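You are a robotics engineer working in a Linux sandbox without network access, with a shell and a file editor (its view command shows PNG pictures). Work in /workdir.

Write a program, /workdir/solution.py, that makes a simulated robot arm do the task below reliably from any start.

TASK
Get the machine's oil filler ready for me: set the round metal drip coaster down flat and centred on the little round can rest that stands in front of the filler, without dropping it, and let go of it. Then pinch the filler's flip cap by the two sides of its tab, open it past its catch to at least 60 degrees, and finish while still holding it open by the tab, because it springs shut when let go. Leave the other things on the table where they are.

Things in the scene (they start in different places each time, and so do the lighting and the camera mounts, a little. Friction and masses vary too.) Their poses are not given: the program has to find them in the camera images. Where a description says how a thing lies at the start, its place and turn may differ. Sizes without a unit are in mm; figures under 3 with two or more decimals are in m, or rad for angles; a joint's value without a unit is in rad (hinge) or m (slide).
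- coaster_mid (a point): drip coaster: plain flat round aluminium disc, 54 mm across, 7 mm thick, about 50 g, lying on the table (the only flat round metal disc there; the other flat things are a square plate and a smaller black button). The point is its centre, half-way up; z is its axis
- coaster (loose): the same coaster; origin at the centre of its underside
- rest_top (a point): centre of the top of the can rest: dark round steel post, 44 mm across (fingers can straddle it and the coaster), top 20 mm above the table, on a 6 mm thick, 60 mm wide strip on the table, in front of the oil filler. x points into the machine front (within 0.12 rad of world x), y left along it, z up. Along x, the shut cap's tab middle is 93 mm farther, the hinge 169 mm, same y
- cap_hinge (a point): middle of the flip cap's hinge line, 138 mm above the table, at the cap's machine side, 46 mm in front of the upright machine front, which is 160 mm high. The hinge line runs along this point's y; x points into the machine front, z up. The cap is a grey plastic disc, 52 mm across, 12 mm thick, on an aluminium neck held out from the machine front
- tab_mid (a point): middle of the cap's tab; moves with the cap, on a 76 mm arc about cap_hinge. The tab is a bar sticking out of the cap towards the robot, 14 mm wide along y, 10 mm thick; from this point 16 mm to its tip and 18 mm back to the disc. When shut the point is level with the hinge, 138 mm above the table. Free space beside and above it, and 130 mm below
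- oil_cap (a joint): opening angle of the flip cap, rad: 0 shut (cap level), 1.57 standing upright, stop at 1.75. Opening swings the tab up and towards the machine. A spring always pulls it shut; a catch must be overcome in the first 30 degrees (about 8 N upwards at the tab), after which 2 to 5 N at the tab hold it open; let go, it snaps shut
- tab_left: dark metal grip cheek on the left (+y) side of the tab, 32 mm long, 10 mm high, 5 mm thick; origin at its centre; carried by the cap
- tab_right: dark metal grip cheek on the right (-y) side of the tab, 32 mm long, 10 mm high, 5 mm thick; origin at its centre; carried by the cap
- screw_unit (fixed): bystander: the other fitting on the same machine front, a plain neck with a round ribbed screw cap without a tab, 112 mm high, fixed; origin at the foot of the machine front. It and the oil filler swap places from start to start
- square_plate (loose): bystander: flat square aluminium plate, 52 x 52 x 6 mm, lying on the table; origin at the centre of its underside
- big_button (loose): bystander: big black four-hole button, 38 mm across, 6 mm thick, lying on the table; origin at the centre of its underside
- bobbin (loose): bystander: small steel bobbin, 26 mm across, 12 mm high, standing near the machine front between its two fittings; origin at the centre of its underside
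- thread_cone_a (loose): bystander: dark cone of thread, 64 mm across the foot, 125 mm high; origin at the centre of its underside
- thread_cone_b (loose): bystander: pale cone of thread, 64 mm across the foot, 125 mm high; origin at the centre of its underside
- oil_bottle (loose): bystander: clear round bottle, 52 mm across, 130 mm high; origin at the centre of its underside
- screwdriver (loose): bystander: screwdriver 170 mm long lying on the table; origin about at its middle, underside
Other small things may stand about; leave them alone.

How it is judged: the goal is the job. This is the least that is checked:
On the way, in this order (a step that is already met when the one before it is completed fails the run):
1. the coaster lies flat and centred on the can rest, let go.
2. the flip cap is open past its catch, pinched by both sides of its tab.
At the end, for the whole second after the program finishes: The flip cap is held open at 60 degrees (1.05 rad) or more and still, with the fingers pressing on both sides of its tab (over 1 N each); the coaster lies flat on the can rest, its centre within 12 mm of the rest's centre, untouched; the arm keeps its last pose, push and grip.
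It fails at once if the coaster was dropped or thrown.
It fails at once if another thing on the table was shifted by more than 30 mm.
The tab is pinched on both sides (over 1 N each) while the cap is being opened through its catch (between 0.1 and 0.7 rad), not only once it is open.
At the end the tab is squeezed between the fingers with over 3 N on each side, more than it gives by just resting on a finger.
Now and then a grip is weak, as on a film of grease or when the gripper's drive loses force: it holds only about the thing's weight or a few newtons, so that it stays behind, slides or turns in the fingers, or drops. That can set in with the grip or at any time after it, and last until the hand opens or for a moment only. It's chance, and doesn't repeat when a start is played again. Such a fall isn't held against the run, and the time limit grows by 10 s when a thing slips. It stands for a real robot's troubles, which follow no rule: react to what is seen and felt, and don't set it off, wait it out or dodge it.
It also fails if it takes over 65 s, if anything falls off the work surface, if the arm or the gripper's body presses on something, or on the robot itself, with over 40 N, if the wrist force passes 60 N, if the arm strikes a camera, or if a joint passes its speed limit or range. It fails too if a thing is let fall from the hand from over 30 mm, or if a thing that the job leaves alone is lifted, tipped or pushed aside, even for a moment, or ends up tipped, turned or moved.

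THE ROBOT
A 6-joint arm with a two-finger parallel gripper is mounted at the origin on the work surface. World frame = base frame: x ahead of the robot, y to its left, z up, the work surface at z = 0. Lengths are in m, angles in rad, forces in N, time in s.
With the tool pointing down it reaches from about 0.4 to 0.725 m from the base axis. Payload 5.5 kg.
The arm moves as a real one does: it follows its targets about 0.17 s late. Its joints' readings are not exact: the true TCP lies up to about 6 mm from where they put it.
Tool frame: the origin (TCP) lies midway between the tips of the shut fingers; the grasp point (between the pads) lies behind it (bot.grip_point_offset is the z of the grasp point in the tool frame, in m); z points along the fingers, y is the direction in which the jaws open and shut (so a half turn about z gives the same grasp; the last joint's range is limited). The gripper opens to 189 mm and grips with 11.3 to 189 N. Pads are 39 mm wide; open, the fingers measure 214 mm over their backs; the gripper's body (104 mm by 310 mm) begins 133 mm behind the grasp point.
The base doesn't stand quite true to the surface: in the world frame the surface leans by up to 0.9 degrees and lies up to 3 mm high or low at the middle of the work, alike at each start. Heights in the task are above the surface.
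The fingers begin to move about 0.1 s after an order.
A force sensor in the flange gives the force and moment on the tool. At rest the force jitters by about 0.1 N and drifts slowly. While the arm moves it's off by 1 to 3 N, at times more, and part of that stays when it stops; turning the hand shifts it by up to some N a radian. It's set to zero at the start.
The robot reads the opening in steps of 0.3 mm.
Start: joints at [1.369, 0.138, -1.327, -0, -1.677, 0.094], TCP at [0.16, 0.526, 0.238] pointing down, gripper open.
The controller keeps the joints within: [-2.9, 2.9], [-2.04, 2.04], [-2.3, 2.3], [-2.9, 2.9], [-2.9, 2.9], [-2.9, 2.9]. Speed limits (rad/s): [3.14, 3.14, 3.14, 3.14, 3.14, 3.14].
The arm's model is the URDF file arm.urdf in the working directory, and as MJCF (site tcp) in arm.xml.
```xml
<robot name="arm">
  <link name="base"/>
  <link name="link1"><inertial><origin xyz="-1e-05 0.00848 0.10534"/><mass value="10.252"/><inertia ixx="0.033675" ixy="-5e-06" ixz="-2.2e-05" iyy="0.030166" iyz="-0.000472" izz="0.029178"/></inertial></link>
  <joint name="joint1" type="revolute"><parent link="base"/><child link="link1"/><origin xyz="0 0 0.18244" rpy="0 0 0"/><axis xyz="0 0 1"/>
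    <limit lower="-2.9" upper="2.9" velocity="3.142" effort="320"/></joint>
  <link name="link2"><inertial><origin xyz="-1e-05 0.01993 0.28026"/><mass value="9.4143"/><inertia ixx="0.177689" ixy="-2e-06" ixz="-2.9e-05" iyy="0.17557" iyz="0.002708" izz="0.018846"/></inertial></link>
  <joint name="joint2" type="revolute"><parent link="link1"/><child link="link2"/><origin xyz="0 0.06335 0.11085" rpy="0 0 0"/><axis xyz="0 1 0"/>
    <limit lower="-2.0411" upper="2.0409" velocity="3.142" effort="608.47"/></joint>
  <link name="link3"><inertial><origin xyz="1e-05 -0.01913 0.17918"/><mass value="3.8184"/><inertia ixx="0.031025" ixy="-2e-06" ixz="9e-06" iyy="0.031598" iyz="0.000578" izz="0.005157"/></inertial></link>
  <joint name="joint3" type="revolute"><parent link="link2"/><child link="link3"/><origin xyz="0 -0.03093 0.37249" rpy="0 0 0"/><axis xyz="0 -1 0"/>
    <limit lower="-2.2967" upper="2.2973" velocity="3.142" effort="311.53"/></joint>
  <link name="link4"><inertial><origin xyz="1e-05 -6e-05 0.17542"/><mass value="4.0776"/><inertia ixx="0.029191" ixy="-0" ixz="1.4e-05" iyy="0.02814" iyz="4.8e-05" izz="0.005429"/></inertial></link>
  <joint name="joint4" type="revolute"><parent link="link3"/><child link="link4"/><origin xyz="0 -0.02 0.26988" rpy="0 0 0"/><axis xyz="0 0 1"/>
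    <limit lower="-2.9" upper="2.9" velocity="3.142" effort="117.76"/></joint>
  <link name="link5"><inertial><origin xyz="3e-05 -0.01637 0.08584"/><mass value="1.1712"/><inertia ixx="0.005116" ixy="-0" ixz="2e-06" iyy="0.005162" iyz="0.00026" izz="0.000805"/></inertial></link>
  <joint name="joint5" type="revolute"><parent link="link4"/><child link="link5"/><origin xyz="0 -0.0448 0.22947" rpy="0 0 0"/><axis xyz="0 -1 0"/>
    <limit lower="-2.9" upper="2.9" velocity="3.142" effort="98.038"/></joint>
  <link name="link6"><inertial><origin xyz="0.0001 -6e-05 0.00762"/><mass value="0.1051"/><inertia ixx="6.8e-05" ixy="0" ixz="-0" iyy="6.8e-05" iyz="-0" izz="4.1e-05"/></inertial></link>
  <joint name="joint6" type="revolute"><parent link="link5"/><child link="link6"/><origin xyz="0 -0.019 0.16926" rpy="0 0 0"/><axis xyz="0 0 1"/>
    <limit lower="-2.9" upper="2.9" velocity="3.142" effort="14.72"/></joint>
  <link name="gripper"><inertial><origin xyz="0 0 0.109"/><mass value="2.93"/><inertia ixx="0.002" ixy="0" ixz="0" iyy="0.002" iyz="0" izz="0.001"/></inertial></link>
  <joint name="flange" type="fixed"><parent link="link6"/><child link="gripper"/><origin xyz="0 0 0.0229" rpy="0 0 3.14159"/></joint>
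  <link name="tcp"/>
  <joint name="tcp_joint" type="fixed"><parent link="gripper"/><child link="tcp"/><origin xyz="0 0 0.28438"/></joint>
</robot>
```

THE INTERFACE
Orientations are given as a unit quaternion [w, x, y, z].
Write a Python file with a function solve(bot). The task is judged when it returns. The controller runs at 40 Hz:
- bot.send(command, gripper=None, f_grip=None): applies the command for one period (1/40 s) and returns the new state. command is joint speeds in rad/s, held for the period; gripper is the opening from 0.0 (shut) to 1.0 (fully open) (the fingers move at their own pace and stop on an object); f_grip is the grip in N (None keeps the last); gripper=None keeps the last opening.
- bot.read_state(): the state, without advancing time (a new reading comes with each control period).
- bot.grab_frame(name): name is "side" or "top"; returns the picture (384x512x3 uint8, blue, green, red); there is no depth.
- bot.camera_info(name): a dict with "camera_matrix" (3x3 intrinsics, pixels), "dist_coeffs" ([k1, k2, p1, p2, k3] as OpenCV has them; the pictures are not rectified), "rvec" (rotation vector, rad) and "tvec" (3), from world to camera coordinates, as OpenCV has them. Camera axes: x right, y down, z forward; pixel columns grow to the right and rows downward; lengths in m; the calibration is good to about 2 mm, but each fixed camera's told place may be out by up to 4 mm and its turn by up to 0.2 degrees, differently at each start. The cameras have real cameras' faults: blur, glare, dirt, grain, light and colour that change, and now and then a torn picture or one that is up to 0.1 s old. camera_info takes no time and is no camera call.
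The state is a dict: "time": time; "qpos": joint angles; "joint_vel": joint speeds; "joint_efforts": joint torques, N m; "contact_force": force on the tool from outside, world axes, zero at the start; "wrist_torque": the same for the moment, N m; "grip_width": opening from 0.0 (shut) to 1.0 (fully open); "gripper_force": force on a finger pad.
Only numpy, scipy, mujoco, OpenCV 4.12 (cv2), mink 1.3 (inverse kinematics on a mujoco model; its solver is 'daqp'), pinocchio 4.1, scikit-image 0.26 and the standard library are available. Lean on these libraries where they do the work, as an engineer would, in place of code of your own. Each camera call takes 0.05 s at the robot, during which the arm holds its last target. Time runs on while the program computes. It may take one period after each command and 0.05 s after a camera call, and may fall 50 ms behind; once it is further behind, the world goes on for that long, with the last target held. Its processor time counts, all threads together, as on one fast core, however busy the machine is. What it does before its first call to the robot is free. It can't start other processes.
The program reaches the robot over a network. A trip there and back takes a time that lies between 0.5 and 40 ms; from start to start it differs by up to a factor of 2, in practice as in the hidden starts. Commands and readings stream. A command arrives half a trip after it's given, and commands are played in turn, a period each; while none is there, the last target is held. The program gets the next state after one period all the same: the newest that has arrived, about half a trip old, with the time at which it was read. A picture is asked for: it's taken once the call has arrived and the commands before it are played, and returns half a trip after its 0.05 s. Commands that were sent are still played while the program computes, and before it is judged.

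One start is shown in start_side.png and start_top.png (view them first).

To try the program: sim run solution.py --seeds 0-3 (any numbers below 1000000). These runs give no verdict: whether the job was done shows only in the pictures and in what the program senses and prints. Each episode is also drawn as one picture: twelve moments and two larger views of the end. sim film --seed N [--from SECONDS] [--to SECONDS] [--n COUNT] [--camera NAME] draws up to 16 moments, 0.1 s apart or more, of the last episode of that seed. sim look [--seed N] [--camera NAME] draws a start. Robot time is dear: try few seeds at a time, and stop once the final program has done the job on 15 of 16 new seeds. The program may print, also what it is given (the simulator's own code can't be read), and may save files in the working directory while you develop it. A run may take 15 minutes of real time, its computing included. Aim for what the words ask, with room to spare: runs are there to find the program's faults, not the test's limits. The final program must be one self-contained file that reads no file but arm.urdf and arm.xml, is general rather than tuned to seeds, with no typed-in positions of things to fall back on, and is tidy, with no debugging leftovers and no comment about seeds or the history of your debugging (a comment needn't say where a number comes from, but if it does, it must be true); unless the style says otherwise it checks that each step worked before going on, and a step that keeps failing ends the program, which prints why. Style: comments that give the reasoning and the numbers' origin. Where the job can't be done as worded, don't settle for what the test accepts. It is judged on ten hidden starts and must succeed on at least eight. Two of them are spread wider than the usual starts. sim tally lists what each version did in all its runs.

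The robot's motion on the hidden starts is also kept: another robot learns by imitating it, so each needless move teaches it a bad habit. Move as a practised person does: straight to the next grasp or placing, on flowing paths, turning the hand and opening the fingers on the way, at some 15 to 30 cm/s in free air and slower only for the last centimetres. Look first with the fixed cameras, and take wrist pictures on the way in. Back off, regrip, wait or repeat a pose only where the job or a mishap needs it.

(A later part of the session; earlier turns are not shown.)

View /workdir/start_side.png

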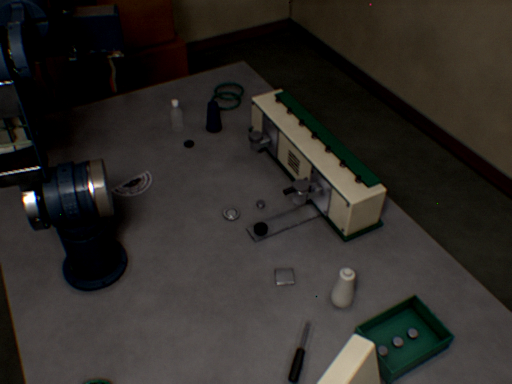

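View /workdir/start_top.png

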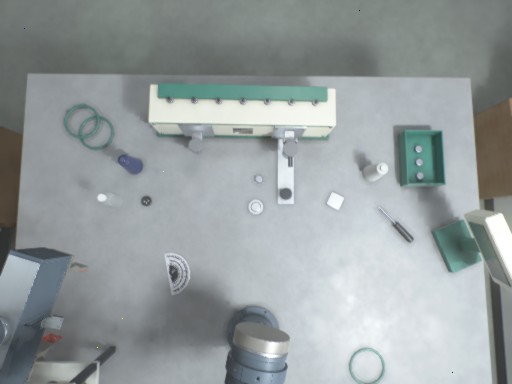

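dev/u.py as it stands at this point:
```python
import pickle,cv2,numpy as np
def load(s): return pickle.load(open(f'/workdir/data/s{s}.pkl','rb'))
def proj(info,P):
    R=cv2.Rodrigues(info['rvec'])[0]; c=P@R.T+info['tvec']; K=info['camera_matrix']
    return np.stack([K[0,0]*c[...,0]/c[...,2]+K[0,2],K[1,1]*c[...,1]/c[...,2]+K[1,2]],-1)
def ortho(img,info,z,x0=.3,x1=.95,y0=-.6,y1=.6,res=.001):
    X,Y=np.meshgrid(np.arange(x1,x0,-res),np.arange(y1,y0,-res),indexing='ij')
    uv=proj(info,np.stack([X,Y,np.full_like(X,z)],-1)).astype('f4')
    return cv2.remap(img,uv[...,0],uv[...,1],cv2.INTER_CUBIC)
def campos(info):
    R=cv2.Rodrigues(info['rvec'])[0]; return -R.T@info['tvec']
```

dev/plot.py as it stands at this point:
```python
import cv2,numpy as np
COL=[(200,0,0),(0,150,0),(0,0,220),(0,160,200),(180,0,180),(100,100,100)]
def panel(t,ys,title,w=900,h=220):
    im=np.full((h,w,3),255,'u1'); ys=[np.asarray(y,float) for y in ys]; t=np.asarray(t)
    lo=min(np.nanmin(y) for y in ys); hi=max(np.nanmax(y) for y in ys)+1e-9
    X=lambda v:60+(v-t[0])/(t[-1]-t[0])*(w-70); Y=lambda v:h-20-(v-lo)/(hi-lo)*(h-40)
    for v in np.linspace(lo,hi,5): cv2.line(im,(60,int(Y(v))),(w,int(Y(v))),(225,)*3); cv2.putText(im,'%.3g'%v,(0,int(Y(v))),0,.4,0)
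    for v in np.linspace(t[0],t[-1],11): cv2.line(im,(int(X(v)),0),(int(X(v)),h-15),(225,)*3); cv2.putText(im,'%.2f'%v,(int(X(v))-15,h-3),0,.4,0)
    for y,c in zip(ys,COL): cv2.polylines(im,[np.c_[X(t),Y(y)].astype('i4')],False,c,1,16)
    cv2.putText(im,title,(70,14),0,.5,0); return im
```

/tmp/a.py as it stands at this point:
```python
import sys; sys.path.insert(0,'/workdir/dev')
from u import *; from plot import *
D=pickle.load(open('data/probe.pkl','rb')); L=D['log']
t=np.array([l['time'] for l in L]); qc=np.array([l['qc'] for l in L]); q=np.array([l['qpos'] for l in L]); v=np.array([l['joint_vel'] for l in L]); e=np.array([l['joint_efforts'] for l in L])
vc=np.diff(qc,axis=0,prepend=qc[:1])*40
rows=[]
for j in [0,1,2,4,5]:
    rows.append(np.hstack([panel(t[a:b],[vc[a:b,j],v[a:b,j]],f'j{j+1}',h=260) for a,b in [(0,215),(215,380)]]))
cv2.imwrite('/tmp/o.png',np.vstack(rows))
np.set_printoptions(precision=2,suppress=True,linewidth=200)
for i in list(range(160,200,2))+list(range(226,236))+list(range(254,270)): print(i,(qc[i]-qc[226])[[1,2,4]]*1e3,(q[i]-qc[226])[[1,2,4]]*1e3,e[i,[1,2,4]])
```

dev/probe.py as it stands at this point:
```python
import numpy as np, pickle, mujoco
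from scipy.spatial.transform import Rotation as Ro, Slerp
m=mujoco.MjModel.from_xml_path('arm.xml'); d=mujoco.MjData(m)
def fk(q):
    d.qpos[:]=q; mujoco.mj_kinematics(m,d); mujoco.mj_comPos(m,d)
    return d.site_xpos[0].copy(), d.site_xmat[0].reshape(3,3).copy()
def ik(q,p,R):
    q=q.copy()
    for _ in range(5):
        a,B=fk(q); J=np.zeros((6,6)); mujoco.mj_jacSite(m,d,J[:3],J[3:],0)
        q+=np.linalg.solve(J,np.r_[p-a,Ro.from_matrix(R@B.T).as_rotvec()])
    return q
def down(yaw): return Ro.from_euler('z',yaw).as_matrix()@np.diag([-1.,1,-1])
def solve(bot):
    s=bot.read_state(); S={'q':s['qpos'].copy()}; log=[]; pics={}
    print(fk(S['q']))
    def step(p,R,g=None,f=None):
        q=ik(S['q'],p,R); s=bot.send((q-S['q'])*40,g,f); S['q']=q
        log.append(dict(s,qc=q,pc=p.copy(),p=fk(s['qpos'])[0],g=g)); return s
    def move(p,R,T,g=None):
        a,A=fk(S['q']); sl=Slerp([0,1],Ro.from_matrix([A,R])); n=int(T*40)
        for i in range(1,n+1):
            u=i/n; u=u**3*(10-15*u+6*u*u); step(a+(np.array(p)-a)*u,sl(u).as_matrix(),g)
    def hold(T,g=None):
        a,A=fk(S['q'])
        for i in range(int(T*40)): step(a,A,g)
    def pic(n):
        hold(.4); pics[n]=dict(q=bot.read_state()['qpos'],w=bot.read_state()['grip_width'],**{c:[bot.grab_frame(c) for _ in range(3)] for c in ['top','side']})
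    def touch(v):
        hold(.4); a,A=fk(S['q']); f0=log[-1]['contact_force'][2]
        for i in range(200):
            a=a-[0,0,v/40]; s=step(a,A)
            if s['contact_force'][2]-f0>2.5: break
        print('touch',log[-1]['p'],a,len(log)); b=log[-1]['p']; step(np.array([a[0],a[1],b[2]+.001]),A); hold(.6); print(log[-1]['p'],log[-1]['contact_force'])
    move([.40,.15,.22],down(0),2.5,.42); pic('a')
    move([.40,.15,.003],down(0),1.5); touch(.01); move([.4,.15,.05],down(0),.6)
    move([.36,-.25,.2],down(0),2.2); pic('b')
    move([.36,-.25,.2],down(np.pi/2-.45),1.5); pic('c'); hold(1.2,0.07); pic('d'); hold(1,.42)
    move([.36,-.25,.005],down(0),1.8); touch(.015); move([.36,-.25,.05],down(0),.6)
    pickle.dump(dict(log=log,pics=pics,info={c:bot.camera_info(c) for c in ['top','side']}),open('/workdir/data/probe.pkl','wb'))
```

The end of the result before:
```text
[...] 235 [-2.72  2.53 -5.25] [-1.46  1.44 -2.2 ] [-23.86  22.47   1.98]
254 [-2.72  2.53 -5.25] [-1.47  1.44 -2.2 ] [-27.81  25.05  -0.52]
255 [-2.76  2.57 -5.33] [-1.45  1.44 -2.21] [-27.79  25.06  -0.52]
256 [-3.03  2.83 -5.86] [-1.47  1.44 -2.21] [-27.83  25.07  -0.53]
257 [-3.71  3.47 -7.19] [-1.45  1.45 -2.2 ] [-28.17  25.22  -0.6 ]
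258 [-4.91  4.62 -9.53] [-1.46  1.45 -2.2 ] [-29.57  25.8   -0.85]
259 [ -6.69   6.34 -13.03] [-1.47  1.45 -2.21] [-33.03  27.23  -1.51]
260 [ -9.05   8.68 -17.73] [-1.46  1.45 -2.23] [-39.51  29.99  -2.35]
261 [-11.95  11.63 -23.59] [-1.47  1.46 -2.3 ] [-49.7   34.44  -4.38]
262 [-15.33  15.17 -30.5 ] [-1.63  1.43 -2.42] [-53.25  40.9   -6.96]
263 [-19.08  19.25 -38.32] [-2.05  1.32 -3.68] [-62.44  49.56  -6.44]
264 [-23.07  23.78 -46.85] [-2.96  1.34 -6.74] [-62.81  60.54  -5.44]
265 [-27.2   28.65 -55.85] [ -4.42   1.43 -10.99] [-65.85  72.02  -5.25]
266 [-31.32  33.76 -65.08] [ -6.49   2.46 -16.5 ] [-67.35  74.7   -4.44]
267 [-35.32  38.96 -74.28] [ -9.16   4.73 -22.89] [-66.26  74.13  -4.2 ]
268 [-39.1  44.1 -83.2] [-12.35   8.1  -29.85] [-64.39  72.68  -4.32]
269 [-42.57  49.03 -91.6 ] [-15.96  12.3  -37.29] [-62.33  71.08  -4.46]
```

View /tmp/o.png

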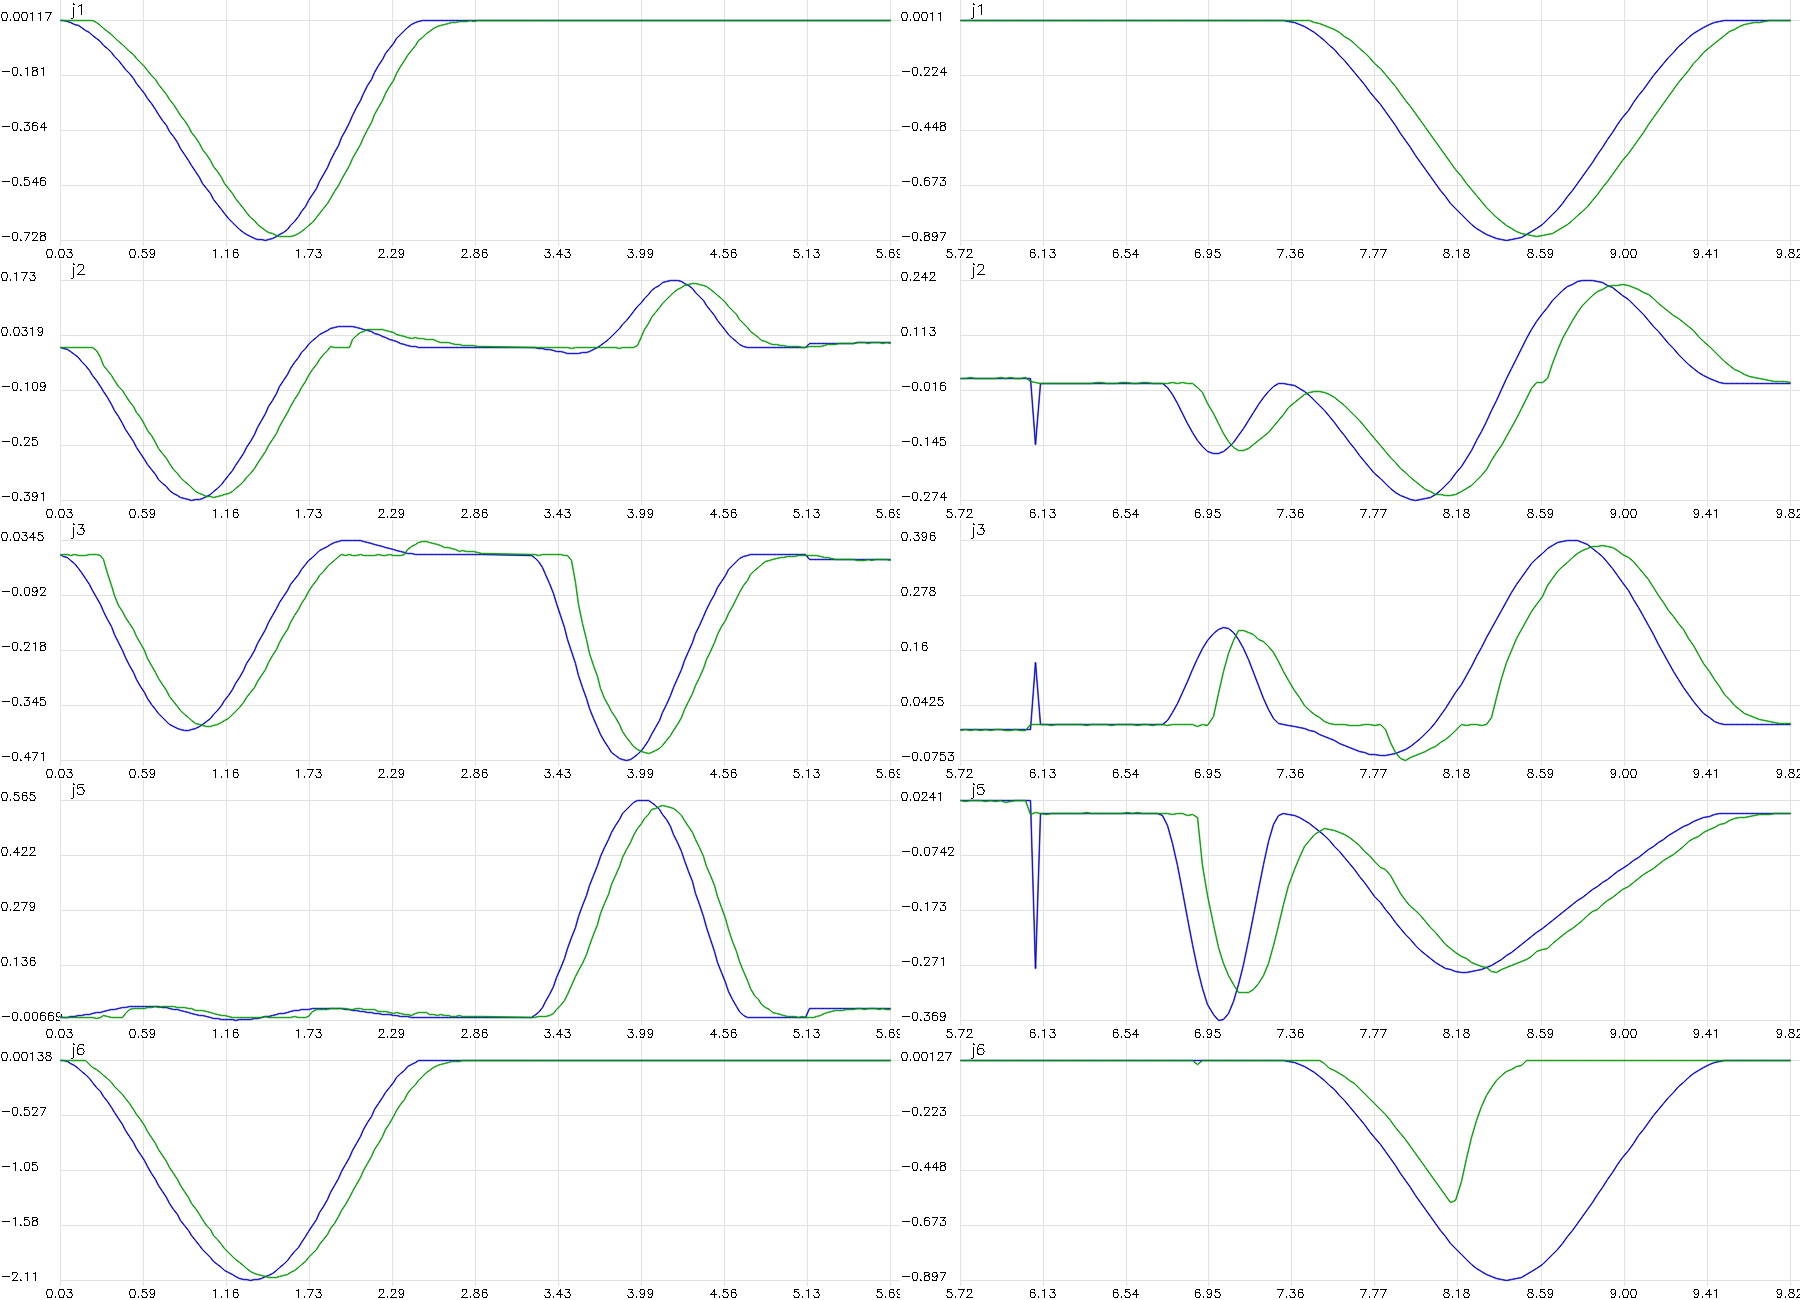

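```bash
cd /workdir; cat > dev/per.py <<'E'
import numpy as np, cv2
from scipy import ndimage, optimize
SURFACE=np.array([0.,0.,0.])
def surface(x,y): return SURFACE[0]+SURFACE[1]*(x-0.5)+SURFACE[2]*y
def rot2(a): return np.array([[np.cos(a),-np.sin(a)],[np.sin(a),np.cos(a)]])
class View:
    def __init__(self,info,frames):
        self.info=info
        self.R=cv2.Rodrigues(np.asarray(info['rvec'],float))[0]; self.t=np.asarray(info['tvec'],float); self.K=np.asarray(info['camera_matrix'])
        self.eye=-self.R.T@self.t
        g=[cv2.cvtColor(f,cv2.COLOR_BGR2GRAY).astype('f4') for f in frames]
        m=np.mean([x.mean() for x in g])
        g=np.median([x*(m/x.mean()) for x in g],axis=0).astype('f4')
        self.img=np.log(g+12)
    def sample(self,x,y,h):
        x,y,h=np.broadcast_arrays(x,y,h)
        c=np.stack([x,y,h+surface(x,y)],-1)@self.R.T+self.t
        uv=(c[...,:2]/c[...,2:]*np.diag(self.K)[:2]+self.K[:2,2]).astype('f4')
        uv2=uv.reshape(-1,uv.shape[-2],2)
        return cv2.remap(self.img,uv2,None,cv2.INTER_CUBIC,borderMode=cv2.BORDER_REPLICATE).reshape(x.shape)
RES=.002
GX,GY=np.meshgrid(np.arange(.26,.76,RES),np.arange(-.56,.56,RES),indexing='ij')
def grad(view,h):
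    p=cv2.GaussianBlur(view.sample(GX,GY,h),(0,0),0.8)
    gx,gy=np.gradient(p); return gx,gy
def ring(r0,r1,order):
    k=np.arange(-18,19)*RES; X,Y=np.meshgrid(k,k,indexing='ij'); r=np.hypot(X,Y); w=((r>=r0)&(r<=r1)).astype('f4'); w/=w.sum(); a=np.arctan2(Y,X)*order
    return (w*np.cos(a)).astype('f4'),(w*np.sin(a)).astype('f4')
def corr(a,b,k): return cv2.filter2D(a,-1,k[0])+cv2.filter2D(b,-1,k[1])
def peaks(m,n):
    i=np.argwhere(m==cv2.dilate(m,np.ones((15,15),'u1'))); v=m[tuple(i.T)]; o=np.argsort(-v)[:n]
    return [(np.array([GX[tuple(j)],GY[tuple(j)]]),float(m[tuple(j)])) for j in i[o]]
def coaster_maps(v,h=.007):
    gx,gy=grad(v,h); e=gx*gx+gy*gy; n=e+2*np.median(e)+1e-5
    a,b=(gx*gx-gy*gy)/n,2*gx*gy/n
    return corr(a,b,ring(.024,.030,2)),corr(a,b,ring(.012,.021,2))
def post_map(v):
    gx,gy=grad(v,.02); n=np.sqrt(gx*gx+gy*gy+.03**2)
    return corr(gx/n,gy/n,ring(.0205,.0245,1))
E
cat > /tmp/a.py <<'E'
import sys; sys.path.insert(0,'/workdir/dev')
from u import load; from per import *
import time
for s in range(24):
    d=load(s); t=time.process_time(); V=[View(d[c+'_info'],d[c][:3]) for c in ['top','side']]
    M=[coaster_maps(v) for v in V]
    sc=[o+0.7*np.minimum(i,o) for o,i in M]
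    tot=cv2.dilate(sc[1],np.ones((7,7),'u1'))+sc[0]
    pk=peaks(tot,4)
    def at(m,p): i=int(round((p[0]-.26)/RES)); j=int(round((p[1]+.56)/RES)); return m[max(i-3,0):i+4,max(j-3,0):j+4].max()
    print(s,' | '.join('%.3f %.3f %.2f (%.2f %.2f %.2f %.2f)'%(*p,v,*[at(m,p) for mm in M for m in mm]) for p,v in pk[:3]))
    pm=post_map(V[0])+cv2.dilate(post_map(V[1]),np.ones((7,7),'u1'))
    print('    post',' | '.join('%.3f %.3f %.2f'%(*p,v) for p,v in peaks(pm,3)),'t %.2f'%(time.process_time()-t))
E
python /tmp/a.py
```

```text
0 0.492 -0.136 2.54 (0.79 0.79 0.76 0.70) | 0.534 0.248 2.18 (0.95 0.64 0.61 0.37) | 0.442 -0.352 2.07 (0.73 0.82 0.48 0.79)
    post 0.486 -0.136 1.86 | 0.438 -0.356 1.31 | 0.356 -0.522 1.31 t 0.16
1 0.504 -0.274 2.42 (0.94 0.61 0.75 0.44) | 0.462 -0.068 2.38 (0.74 0.72 0.79 0.60) | 0.420 0.014 1.92 (0.65 0.80 0.59 0.74)
    post 0.462 -0.068 1.48 | 0.604 0.402 1.26 | 0.346 -0.528 1.17 t 0.15
2 0.504 -0.002 1.87 (0.85 0.50 0.66 0.29) | 0.420 -0.228 1.70 (0.68 0.61 0.42 0.46) | 0.492 -0.380 1.65 (0.44 0.74 0.58 0.67)
    post 0.418 -0.226 1.80 | 0.492 -0.370 1.76 | 0.584 0.398 1.31 t 0.15
3 0.452 0.366 2.20 (0.69 0.82 0.65 0.75) | 0.474 -0.092 2.16 (0.86 0.60 0.90 0.24) | 0.422 -0.260 1.93 (0.77 0.63 0.50 0.62)
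    post 0.420 -0.260 1.74 | 0.376 -0.502 1.28 | 0.440 0.350 1.21 t 0.16
4 0.472 -0.166 2.45 (0.84 0.73 0.83 0.51) | 0.472 -0.384 1.91 (0.71 0.82 0.41 0.78) | 0.456 0.414 1.86 (0.88 0.58 0.47 0.39)
    post 0.470 -0.166 1.94 | 0.468 -0.384 1.63 | 0.356 -0.532 1.28 t 0.15
5 0.528 0.344 2.27 (0.70 0.80 0.65 0.65) | 0.368 -0.242 2.27 (0.97 0.62 0.85 0.26) | 0.474 0.228 2.14 (0.57 0.73 0.70 0.74)
    post 0.474 0.222 1.87 | 0.526 0.336 1.55 | 0.654 0.400 1.29 t 0.17
6 0.410 -0.126 2.37 (0.91 0.60 0.75 0.57) | 0.462 0.238 2.33 (0.81 0.63 0.83 0.57) | 0.434 -0.322 1.80 (0.53 0.74 0.53 0.80)
    post 0.460 0.234 1.88 | 0.434 -0.322 1.77 | 0.338 -0.506 1.37 t 0.15
7 0.452 -0.104 2.46 (0.94 0.59 0.94 0.33) | 0.470 -0.206 2.30 (0.83 0.71 0.64 0.64) | 0.622 0.020 1.66 (0.46 0.59 0.55 0.63)
    post 0.468 -0.206 1.91 | 0.514 -0.316 1.63 | 0.332 -0.492 1.38 t 0.15
8 0.398 0.200 2.69 (0.81 0.79 0.87 0.68) | 0.396 -0.012 2.21 (0.70 0.84 0.67 0.73) | 0.440 0.350 1.91 (0.93 0.58 0.39 0.28)
    post 0.396 0.194 1.69 | 0.360 -0.514 1.16 | 0.398 -0.500 1.15 t 0.15
9 0.504 0.064 2.29 (0.71 0.59 0.75 0.75) | 0.510 -0.374 1.94 (0.50 0.77 0.65 0.74) | 0.604 0.390 1.63 (0.68 0.43 0.53 0.41)
    post 0.500 0.060 1.81 | 0.504 -0.374 1.52 | 0.348 -0.534 1.26 t 0.15
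10 0.480 0.370 2.27 (0.65 0.84 0.69 0.66) | 0.428 -0.080 2.23 (0.75 0.70 0.77 0.48) | 0.544 0.078 2.11 (0.91 0.60 0.53 0.56)
    post 0.426 -0.082 1.90 | 0.478 0.368 1.80 | 0.388 -0.488 1.32 t 0.15
11 0.466 0.264 2.66 (0.86 0.68 0.91 0.62) | 0.424 -0.302 1.86 (0.72 0.37 0.63 0.41) | 0.574 0.418 1.85 (0.71 0.43 0.64 0.57)
    post 0.466 0.260 1.92 | 0.404 0.030 1.45 | 0.346 -0.510 1.12 t 0.14
12 0.438 -0.016 2.43 (0.71 0.73 0.83 0.60) | 0.404 0.264 2.12 (0.98 0.67 0.47 0.33) | 0.472 0.070 1.97 (0.64 0.87 0.52 0.83)
    post 0.436 -0.012 1.92 | 0.468 0.066 1.48 | 0.570 0.050 1.35 t 0.15
13 0.436 0.296 2.58 (0.96 0.54 0.94 0.49) | 0.456 -0.054 2.17 (0.68 0.61 0.66 0.69) | 0.454 0.034 1.89 (0.43 0.80 0.72 0.72)
    post 0.452 -0.056 1.86 | 0.452 0.028 1.49 | 0.612 0.388 1.30 t 0.15
14 0.478 0.130 2.55 (0.77 0.67 0.87 0.75) | 0.554 -0.014 2.18 (0.86 0.62 0.62 0.52) | 0.482 0.320 2.14 (0.65 0.82 0.66 0.60)
    post 0.476 0.124 1.67 | 0.596 -0.384 1.22 | 0.414 -0.544 1.18 t 0.14
15 0.452 0.086 2.45 (0.74 0.71 0.90 0.58) | 0.410 0.262 2.28 (0.98 0.66 0.64 0.33) | 0.426 -0.360 2.05 (0.65 0.72 0.57 0.80)
    post 0.450 0.084 1.73 | 0.426 -0.362 1.37 | 0.346 -0.536 1.30 t 0.14
16 0.468 -0.120 2.44 (0.70 0.68 0.89 0.59) | 0.492 0.004 2.30 (0.84 0.59 0.78 0.47) | 0.464 -0.336 1.70 (0.49 0.72 0.51 0.82)
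    post 0.466 -0.118 1.94 | 0.462 -0.334 1.64 | 0.612 -0.474 1.16 t 0.15
17 0.454 0.058 2.30 (0.94 0.65 0.77 0.30) | 0.420 0.170 2.12 (0.69 0.77 0.64 0.56) | 0.498 -0.382 1.83 (0.70 0.82 0.37 0.77)
    post 0.418 0.162 1.78 | 0.346 -0.520 1.37 | 0.496 -0.386 1.33 t 0.15
18 0.422 -0.030 2.45 (0.94 0.62 0.85 0.51) | 0.506 0.244 2.43 (0.80 0.69 0.82 0.61) | 0.520 -0.320 2.26 (0.72 0.79 0.61 0.75)
    post 0.504 0.240 1.91 | 0.516 -0.318 1.74 | 0.702 0.046 1.06 t 0.15
19 0.522 -0.338 2.91 (0.98 0.71 0.97 0.66) | 0.422 0.234 2.50 (0.73 0.78 0.85 0.61) | 0.492 0.322 2.42 (0.70 0.80 0.75 0.70)
    post 0.420 0.232 1.92 | 0.492 0.314 1.58 | 0.564 -0.398 1.27 t 0.14
20 0.392 -0.460 2.66 (0.96 0.60 0.89 0.61) | 0.460 0.174 2.33 (0.74 0.69 0.85 0.46) | 0.432 0.294 2.10 (0.59 0.82 0.73 0.65)
    post 0.458 0.170 1.66 | 0.430 0.286 1.35 | 0.302 -0.538 1.30 t 0.14
21 0.514 0.286 2.11 (0.73 0.68 0.65 0.61) | 0.576 0.054 2.08 (0.97 0.65 0.52 0.25) | 0.448 0.362 1.66 (0.66 0.82 0.37 0.49)
    post 0.512 0.280 1.43 | 0.634 0.432 1.16 | 0.650 0.460 1.14 t 0.14
22 0.500 0.218 2.27 (0.75 0.67 0.67 0.63) | 0.412 -0.026 2.04 (0.55 0.76 0.65 0.70) | 0.492 -0.234 2.03 (0.94 0.58 0.69 0.20)
    post 0.496 0.216 1.90 | 0.414 -0.030 1.58 | 0.384 -0.526 1.34 t 0.15
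23 0.430 -0.114 2.36 (0.66 0.74 0.82 0.66) | 0.458 0.280 2.05 (0.98 0.61 0.48 0.27) | 0.458 -0.338 2.04 (0.72 0.84 0.48 0.78)
    post 0.428 -0.110 1.91 | 0.454 -0.340 1.53 | 0.350 -0.520 1.31 t 0.17
```

```bash
cd /workdir; cat > /tmp/a.py <<'E'
import sys; sys.path.insert(0,'/workdir/dev')
from u import load; from per import *; from plot import *
C={0:(.534,.248),1:(.504,-.274),2:(.504,-.002),3:(.474,-.092),4:(.456,.414),5:(.368,-.242),6:(.41,-.126),7:(.452,-.104),8:(.44,.35),9:(.56,.36),10:(.544,.078),11:(.424,-.302),12:(.404,.264),13:(.436,.296),14:(.554,-.014),15:(.41,.262),16:(.492,.004),17:(.454,.058),18:(.422,-.03),19:(.522,-.338),20:(.392,-.46),21:(.576,.054),22:(.492,-.234),23:(.458,.28)}
T=[];P=[]
k=np.arange(60,-60,-.75)*1e-3; X,Y=np.meshgrid(k,k,indexing='ij')
for s in range(24):
    d=load(s); V=[View(d[c+'_info'],d[c][:3]) for c in ['top','side']]
    r=[]
    for v in V:
        p=v.sample(X+C[s][0],Y+C[s][1],.007); r.append(cv2.normalize(p,None,0,255,cv2.NORM_MINMAX).astype('u1')); cv2.putText(r[-1],'%d %.2f'%(s,np.ptp(p)),(0,12),0,.45,255)
    T.append(np.hstack(r))
cv2.imwrite('/tmp/o.png',np.vstack([np.hstack(T[i:i+6]) for i in range(0,24,6)]))
E
python /tmp/a.py
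```

View /tmp/o.png

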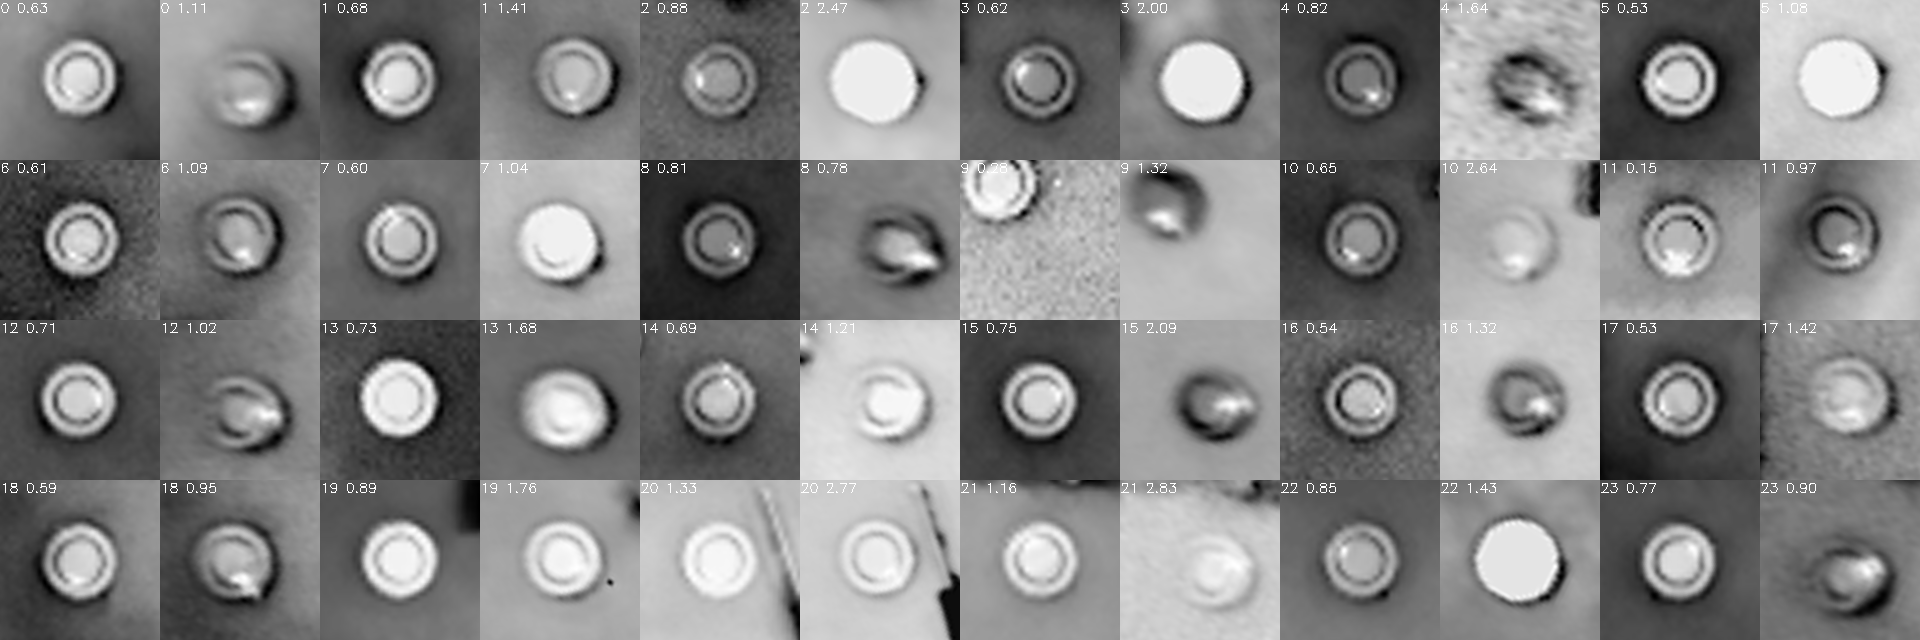

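```bash
cd /workdir; cat >> dev/per.py <<'E'
def coaster_map(v,h=.007):
    gx,gy=grad(v,h); e=gx*gx+gy*gy; n=np.sqrt(e+np.median(e)+1e-6); a,b=gx/n,gy/n
    return -corr(a,b,ring(.025,.029,1)),corr(a,b,ring(.018,.021,1)),-corr(a,b,ring(.0125,.0155,1))
def line(p0,p1,h,n=16):
    p=np.linspace(p0,p1,n); d=(p[-1]-p[0])/np.linalg.norm(p[-1]-p[0])
    return p,np.tile([d[1],-d[0]],(n,1)),np.full(n,h)
def circle(c,r,h,a0=0,a1=2*np.pi,n=16):
    a=np.linspace(a0,a1,n,endpoint=False)+(a1-a0)/n/2; d=np.c_[np.cos(a),np.sin(a)]
    return c+r*d,d,np.full(n,h)
def steps(v,pose,edges,d=.003):
    p,n,h=[np.array(a) for a in zip(*edges)]; R=rot2(pose[2]); p=p@R.T+pose[:2]; n=n@R.T
    a,b=p+d*n,p-d*n
    return v.sample(a[...,0],a[...,1],h)-v.sample(b[...,0],b[...,1],h)
E
cat > /tmp/a.py <<'E'
import sys; sys.path.insert(0,'/workdir/dev')
from u import load; from per import *; import pickle
out={}
acc={}
for s in range(24):
    d=load(s); V=[View(d[c+'_info'],d[c][:3]) for c in ['top','side']]
    M=coaster_map(V[0]); tot=M[0]+.5*(M[1]+M[2])
    pk=peaks(tot,3)
    def at(m,p): i=int(round((p[0]-.26)/RES)); j=int(round((p[1]+.56)/RES)); return m[i,j]
    pm=post_map(V[0])+cv2.dilate(post_map(V[1]),np.ones((7,7),'u1')); p=peaks(pm,1)[0][0]
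    E=[circle([0,0],.022,.02),line([.03,-.03],[.07,-.03],.006),line([.07,.03],[.03,.03],.006),line([.215,-.13],[.215,-.06],.16),line([.215,.06],[.215,.13],.16),line([.08,-.007],[.106,-.007],.143),line([.106,.007],[.08,.007],.143)]
    sg=np.array([2,-.5,-.5,1,1,1,1])
    f=lambda x:-(np.tanh(steps(V[0],x,E)/.5).mean(1)*sg).sum()
    y=min(np.arange(-.2,.2,.01),key=lambda a:f(np.r_[p,a]))
    r=optimize.minimize(lambda x:f(x*[1,1,5]),np.r_[p,y/5],method='Nelder-Mead',options=dict(initial_simplex=np.r_[p,y/5]+np.r_[np.zeros((1,3)),np.eye(3)*.002],xatol=1e-4)).x*[1,1,5]
    print(s,' | '.join('%.3f %.3f %.2f (%.2f %.2f %.2f)'%(*p,v,*[at(m,p) for m in M]) for p,v in pk[:3]),r.round(4))
    out[s]=(r,pk[0][0])
    X,Y=np.meshgrid(np.arange(.4,-.06,-.001),np.arange(.5,-.5,-.001),indexing='ij'); W=np.stack([X,Y],-1)@rot2(r[2]).T+r[:2]
    left=r[1]>0.03
    for k,h in enumerate([.006,.144,.16]):
        i=V[0].sample(W[...,0],W[...,1],h); acc.setdefault((k,left),[]).append(i-np.median(i))
pickle.dump(out,open('data/fit.pkl','wb'))
im=np.vstack([np.hstack([np.mean(acc[k,l],0) for l in [False,True]]) for k in range(3)])
cv2.imwrite('/tmp/o.png',np.clip(128+im*200,0,255).astype('u1'))
E
python /tmp/a.py
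```

View /tmp/o.png

```text
0 0.536 0.248 1.82 (0.99 0.80 0.86) | 0.714 -0.186 0.72 (0.38 0.04 0.65) | 0.424 -0.034 0.70 (0.93 -0.49 0.05) [ 0.4881 -0.1355 -0.1156]
1 0.504 -0.274 1.83 (0.99 0.76 0.92) | 0.450 0.476 1.09 (0.89 0.84 -0.43) | 0.504 -0.064 0.78 (0.69 -0.31 0.50) [ 0.4599 -0.0679  0.1113]
2 0.504 -0.002 1.61 (0.98 0.54 0.72) | 0.512 0.300 0.86 (0.88 -0.25 0.20) | 0.618 0.506 0.78 (0.46 -0.21 0.85) [ 0.417  -0.228  -0.1043]
3 0.474 -0.090 1.65 (0.98 0.54 0.80) | 0.582 -0.288 0.93 (0.94 0.08 -0.10) | 0.588 -0.476 0.83 (0.77 -0.20 0.33) [ 0.4207 -0.259   0.0241]
4 0.458 0.414 1.69 (0.97 0.69 0.74) | 0.440 0.018 0.76 (0.85 -0.46 0.27) | 0.624 -0.258 0.65 (0.61 -0.30 0.38) [ 0.4674 -0.1655 -0.1007]
5 0.368 -0.242 1.81 (0.99 0.77 0.86) | 0.458 0.002 0.82 (0.87 -0.13 0.02) | 0.664 0.496 0.78 (0.58 -0.32 0.72) [ 0.472   0.2233 -0.0483]
6 0.410 -0.126 1.71 (0.99 0.56 0.89) | 0.506 0.354 0.74 (0.75 -0.59 0.55) | 0.518 0.234 0.73 (0.70 -0.25 0.31) [ 0.4588  0.2372 -0.0236]
7 0.452 -0.104 1.82 (0.99 0.81 0.84) | 0.640 -0.242 0.87 (0.85 0.17 -0.13) | 0.680 0.110 0.84 (0.73 -0.42 0.64) [ 0.4677 -0.2063 -0.0628]
8 0.440 0.350 1.69 (0.99 0.59 0.81) | 0.560 0.430 0.85 (0.85 -0.48 0.49) | 0.570 0.456 0.79 (0.75 -0.63 0.71) [0.3952 0.1996 0.0717]
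9 0.604 0.390 1.64 (0.93 0.67 0.75) | 0.674 0.080 0.97 (0.70 0.27 0.26) | 0.436 -0.028 0.76 (0.83 -0.11 -0.02) [0.5027 0.0614 0.0738]
10 0.544 0.078 1.66 (0.99 0.45 0.89) | 0.618 -0.520 0.84 (0.77 -0.43 0.58) | 0.444 -0.392 0.84 (0.91 -0.65 0.50) [ 0.4246 -0.0825 -0.0851]
11 0.424 -0.302 1.62 (0.96 0.66 0.67) | 0.466 0.364 0.89 (0.87 0.06 -0.02) | 0.634 0.528 0.78 (0.73 -0.58 0.67) [ 0.4636  0.2613 -0.103 ]
12 0.404 0.266 1.76 (1.00 0.72 0.80) | 0.658 -0.026 0.94 (0.54 0.13 0.66) | 0.478 -0.314 0.83 (0.74 0.19 -0.00) [ 0.4371 -0.0127 -0.0774]
13 0.438 0.296 1.88 (0.99 0.87 0.90) | 0.676 -0.080 0.77 (0.42 0.06 0.63) | 0.416 -0.314 0.70 (0.88 -0.36 0.01) [ 0.4541 -0.0546 -0.0524]
14 0.554 -0.014 1.80 (0.98 0.71 0.92) | 0.642 0.156 1.01 (0.95 0.15 -0.04) | 0.692 -0.192 0.88 (0.79 -0.35 0.52) [0.4753 0.1279 0.0964]
15 0.410 0.262 1.86 (1.00 0.80 0.92) | 0.616 0.456 0.87 (0.59 -0.15 0.71) | 0.594 -0.270 0.81 (0.89 -0.15 -0.01) [ 0.4491  0.0867 -0.103 ]
16 0.492 0.002 1.68 (0.98 0.56 0.86) | 0.498 0.340 0.80 (0.69 -0.06 0.30) | 0.590 0.412 0.75 (0.73 -0.36 0.39) [ 0.4663 -0.1184 -0.0336]
17 0.454 0.058 1.80 (0.99 0.73 0.88) | 0.490 0.336 0.85 (0.90 -0.32 0.21) | 0.588 -0.424 0.79 (0.74 -0.36 0.46) [ 0.4171  0.1655 -0.028 ]
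18 0.420 -0.030 1.70 (0.99 0.51 0.92) | 0.650 0.526 0.79 (0.55 -0.24 0.71) | 0.506 0.370 0.74 (0.89 -0.79 0.49) [ 0.502   0.2417 -0.0934]
19 0.522 -0.338 1.91 (1.00 0.86 0.97) | 0.576 -0.496 0.86 (0.62 -0.33 0.80) | 0.464 0.554 0.79 (0.71 -0.30 0.46) [ 0.419   0.2349 -0.0942]
20 0.392 -0.460 1.80 (0.99 0.72 0.90) | 0.492 -0.026 0.90 (0.87 -0.29 0.35) | 0.610 0.468 0.85 (0.56 -0.20 0.79) [0.4573 0.1715 0.012 ]
21 0.576 0.054 1.81 (0.99 0.75 0.88) | 0.718 0.296 0.84 (0.70 -0.09 0.37) | 0.664 -0.060 0.78 (0.80 -0.35 0.32) [ 0.5122  0.2833 -0.0911]
22 0.492 -0.234 1.75 (0.99 0.66 0.86) | 0.460 0.314 0.84 (0.85 -0.20 0.19) | 0.690 -0.110 0.80 (0.92 -0.50 0.27) [0.4967 0.2169 0.048 ]
23 0.458 0.280 1.80 (1.00 0.69 0.93) | 0.652 -0.136 0.88 (0.61 -0.08 0.61) | 0.630 0.204 0.80 (0.80 -0.42 0.42) [ 0.4313 -0.1102 -0.0926]
```

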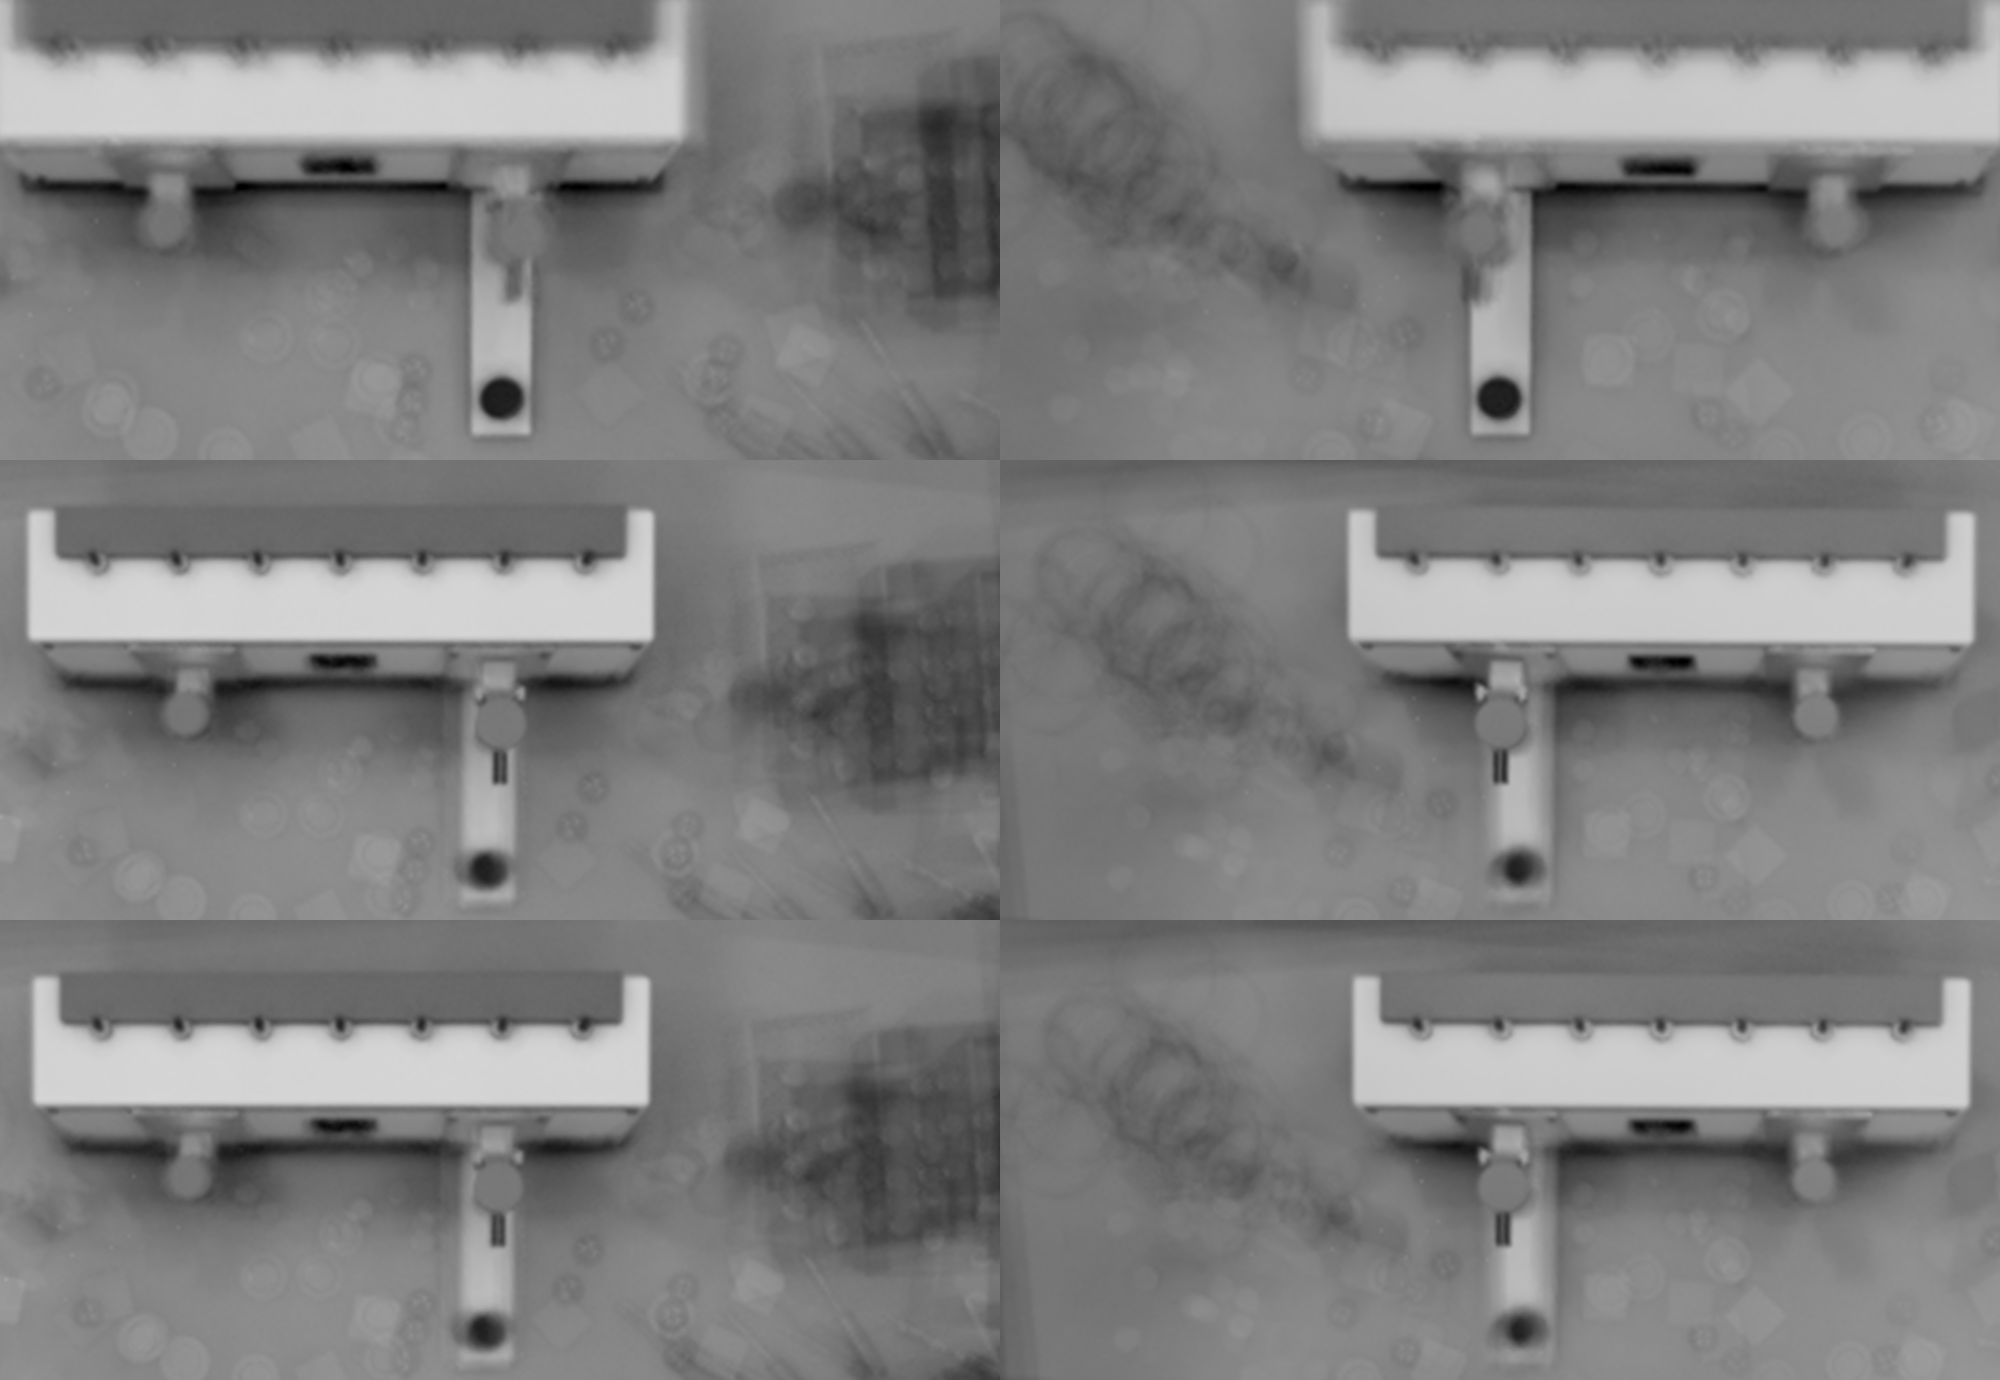

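```bash
cd /workdir; python - <<'E'
s=open('dev/probe.py').read()
s=s.replace("np.diag([-1.,1,-1])","np.diag([1.,-1,-1])")
a=s.index("    def touch"); b=s.index("    pickle.dump")
s=s[:a]+'''    def touch(x,y,yaw,T):
        move([x,y,.06],down(yaw),T,.42); move([x,y,.002],down(yaw),.9)
        hold(.3); a,A=fk(S['q']); f0=log[-1]['contact_force'][2]
        for i in range(120):
            a=a-[0,0,.006/40]; s=step(a,A)
            if s['contact_force'][2]-f0>2.5: break
        print('touch',yaw,log[-1]['p'].round(5),log[-1]['contact_force'].round(1),log[-1]['wrist_torque'].round(2)); step(a+[0,0,.003],A); move([x,y,.06],down(yaw),.6)
    move([.37,.40,.2],down(.8),1.3,.42)
    touch(.37,.40,0,1.2); touch(.38,.1,0,1.5); touch(.54,-.05,0,1.3); touch(.56,-.2,0,1.1); touch(.42,-.38,0,1.3); touch(.40,-.2,0,1.1); touch(.40,-.2,-1.57,1.3); touch(.40,-.2,1.2,1.8)
    move([.42,-.3,.22],down(1.13),1.3); pic('a'); hold(.6,.07); pic('b'); move([.42,-.3,.22],down(-.44),1.5,.42); pic('c')
    move([.5,-.2,.3],Ro.from_euler('z',-1.1).as_matrix()@Ro.from_euler('y',-.6).as_matrix()@down(np.pi/2),2.2); pic('d')
'''+s[b:]
open('dev/probe.py','w').write(s)
E
python - <<'E'
import sys; sys.path.insert(0,'/workdir/dev')
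from probe import *
q=np.array([-.5,0,-1.5,0,-1.6,0.]);q=ik(q,np.array([.42,-.3,.22]),down(-.44));print(q)
R=Ro.from_euler('z',-1.1).as_matrix()@Ro.from_euler('y',-.6).as_matrix()@down(np.pi/2)
sl=Slerp([0,1],Ro.from_matrix([down(-.44),R]))
for u in np.linspace(0,1,6): q=ik(q,np.array([.42,-.3,.22])*(1-u)+u*np.array([.5,-.2,.3]),sl(u).as_matrix());print(q.round(2))
E
```

```text
[-5.20537610e-01  4.07998803e-02 -1.46773537e+00  3.99386845e-17
 -1.63305740e+00 -8.05349563e-02]
[-0.52  0.04 -1.47 -0.   -1.63 -0.08]
[-0.37 -0.04 -1.54 -0.11 -1.59 -0.11]
[-0.22 -0.12 -1.62 -0.23 -1.55 -0.14]
[-0.07 -0.2  -1.7  -0.35 -1.51 -0.16]
[ 0.08 -0.26 -1.79 -0.47 -1.48 -0.19]
[ 0.21 -0.33 -1.88 -0.58 -1.45 -0.23]
```

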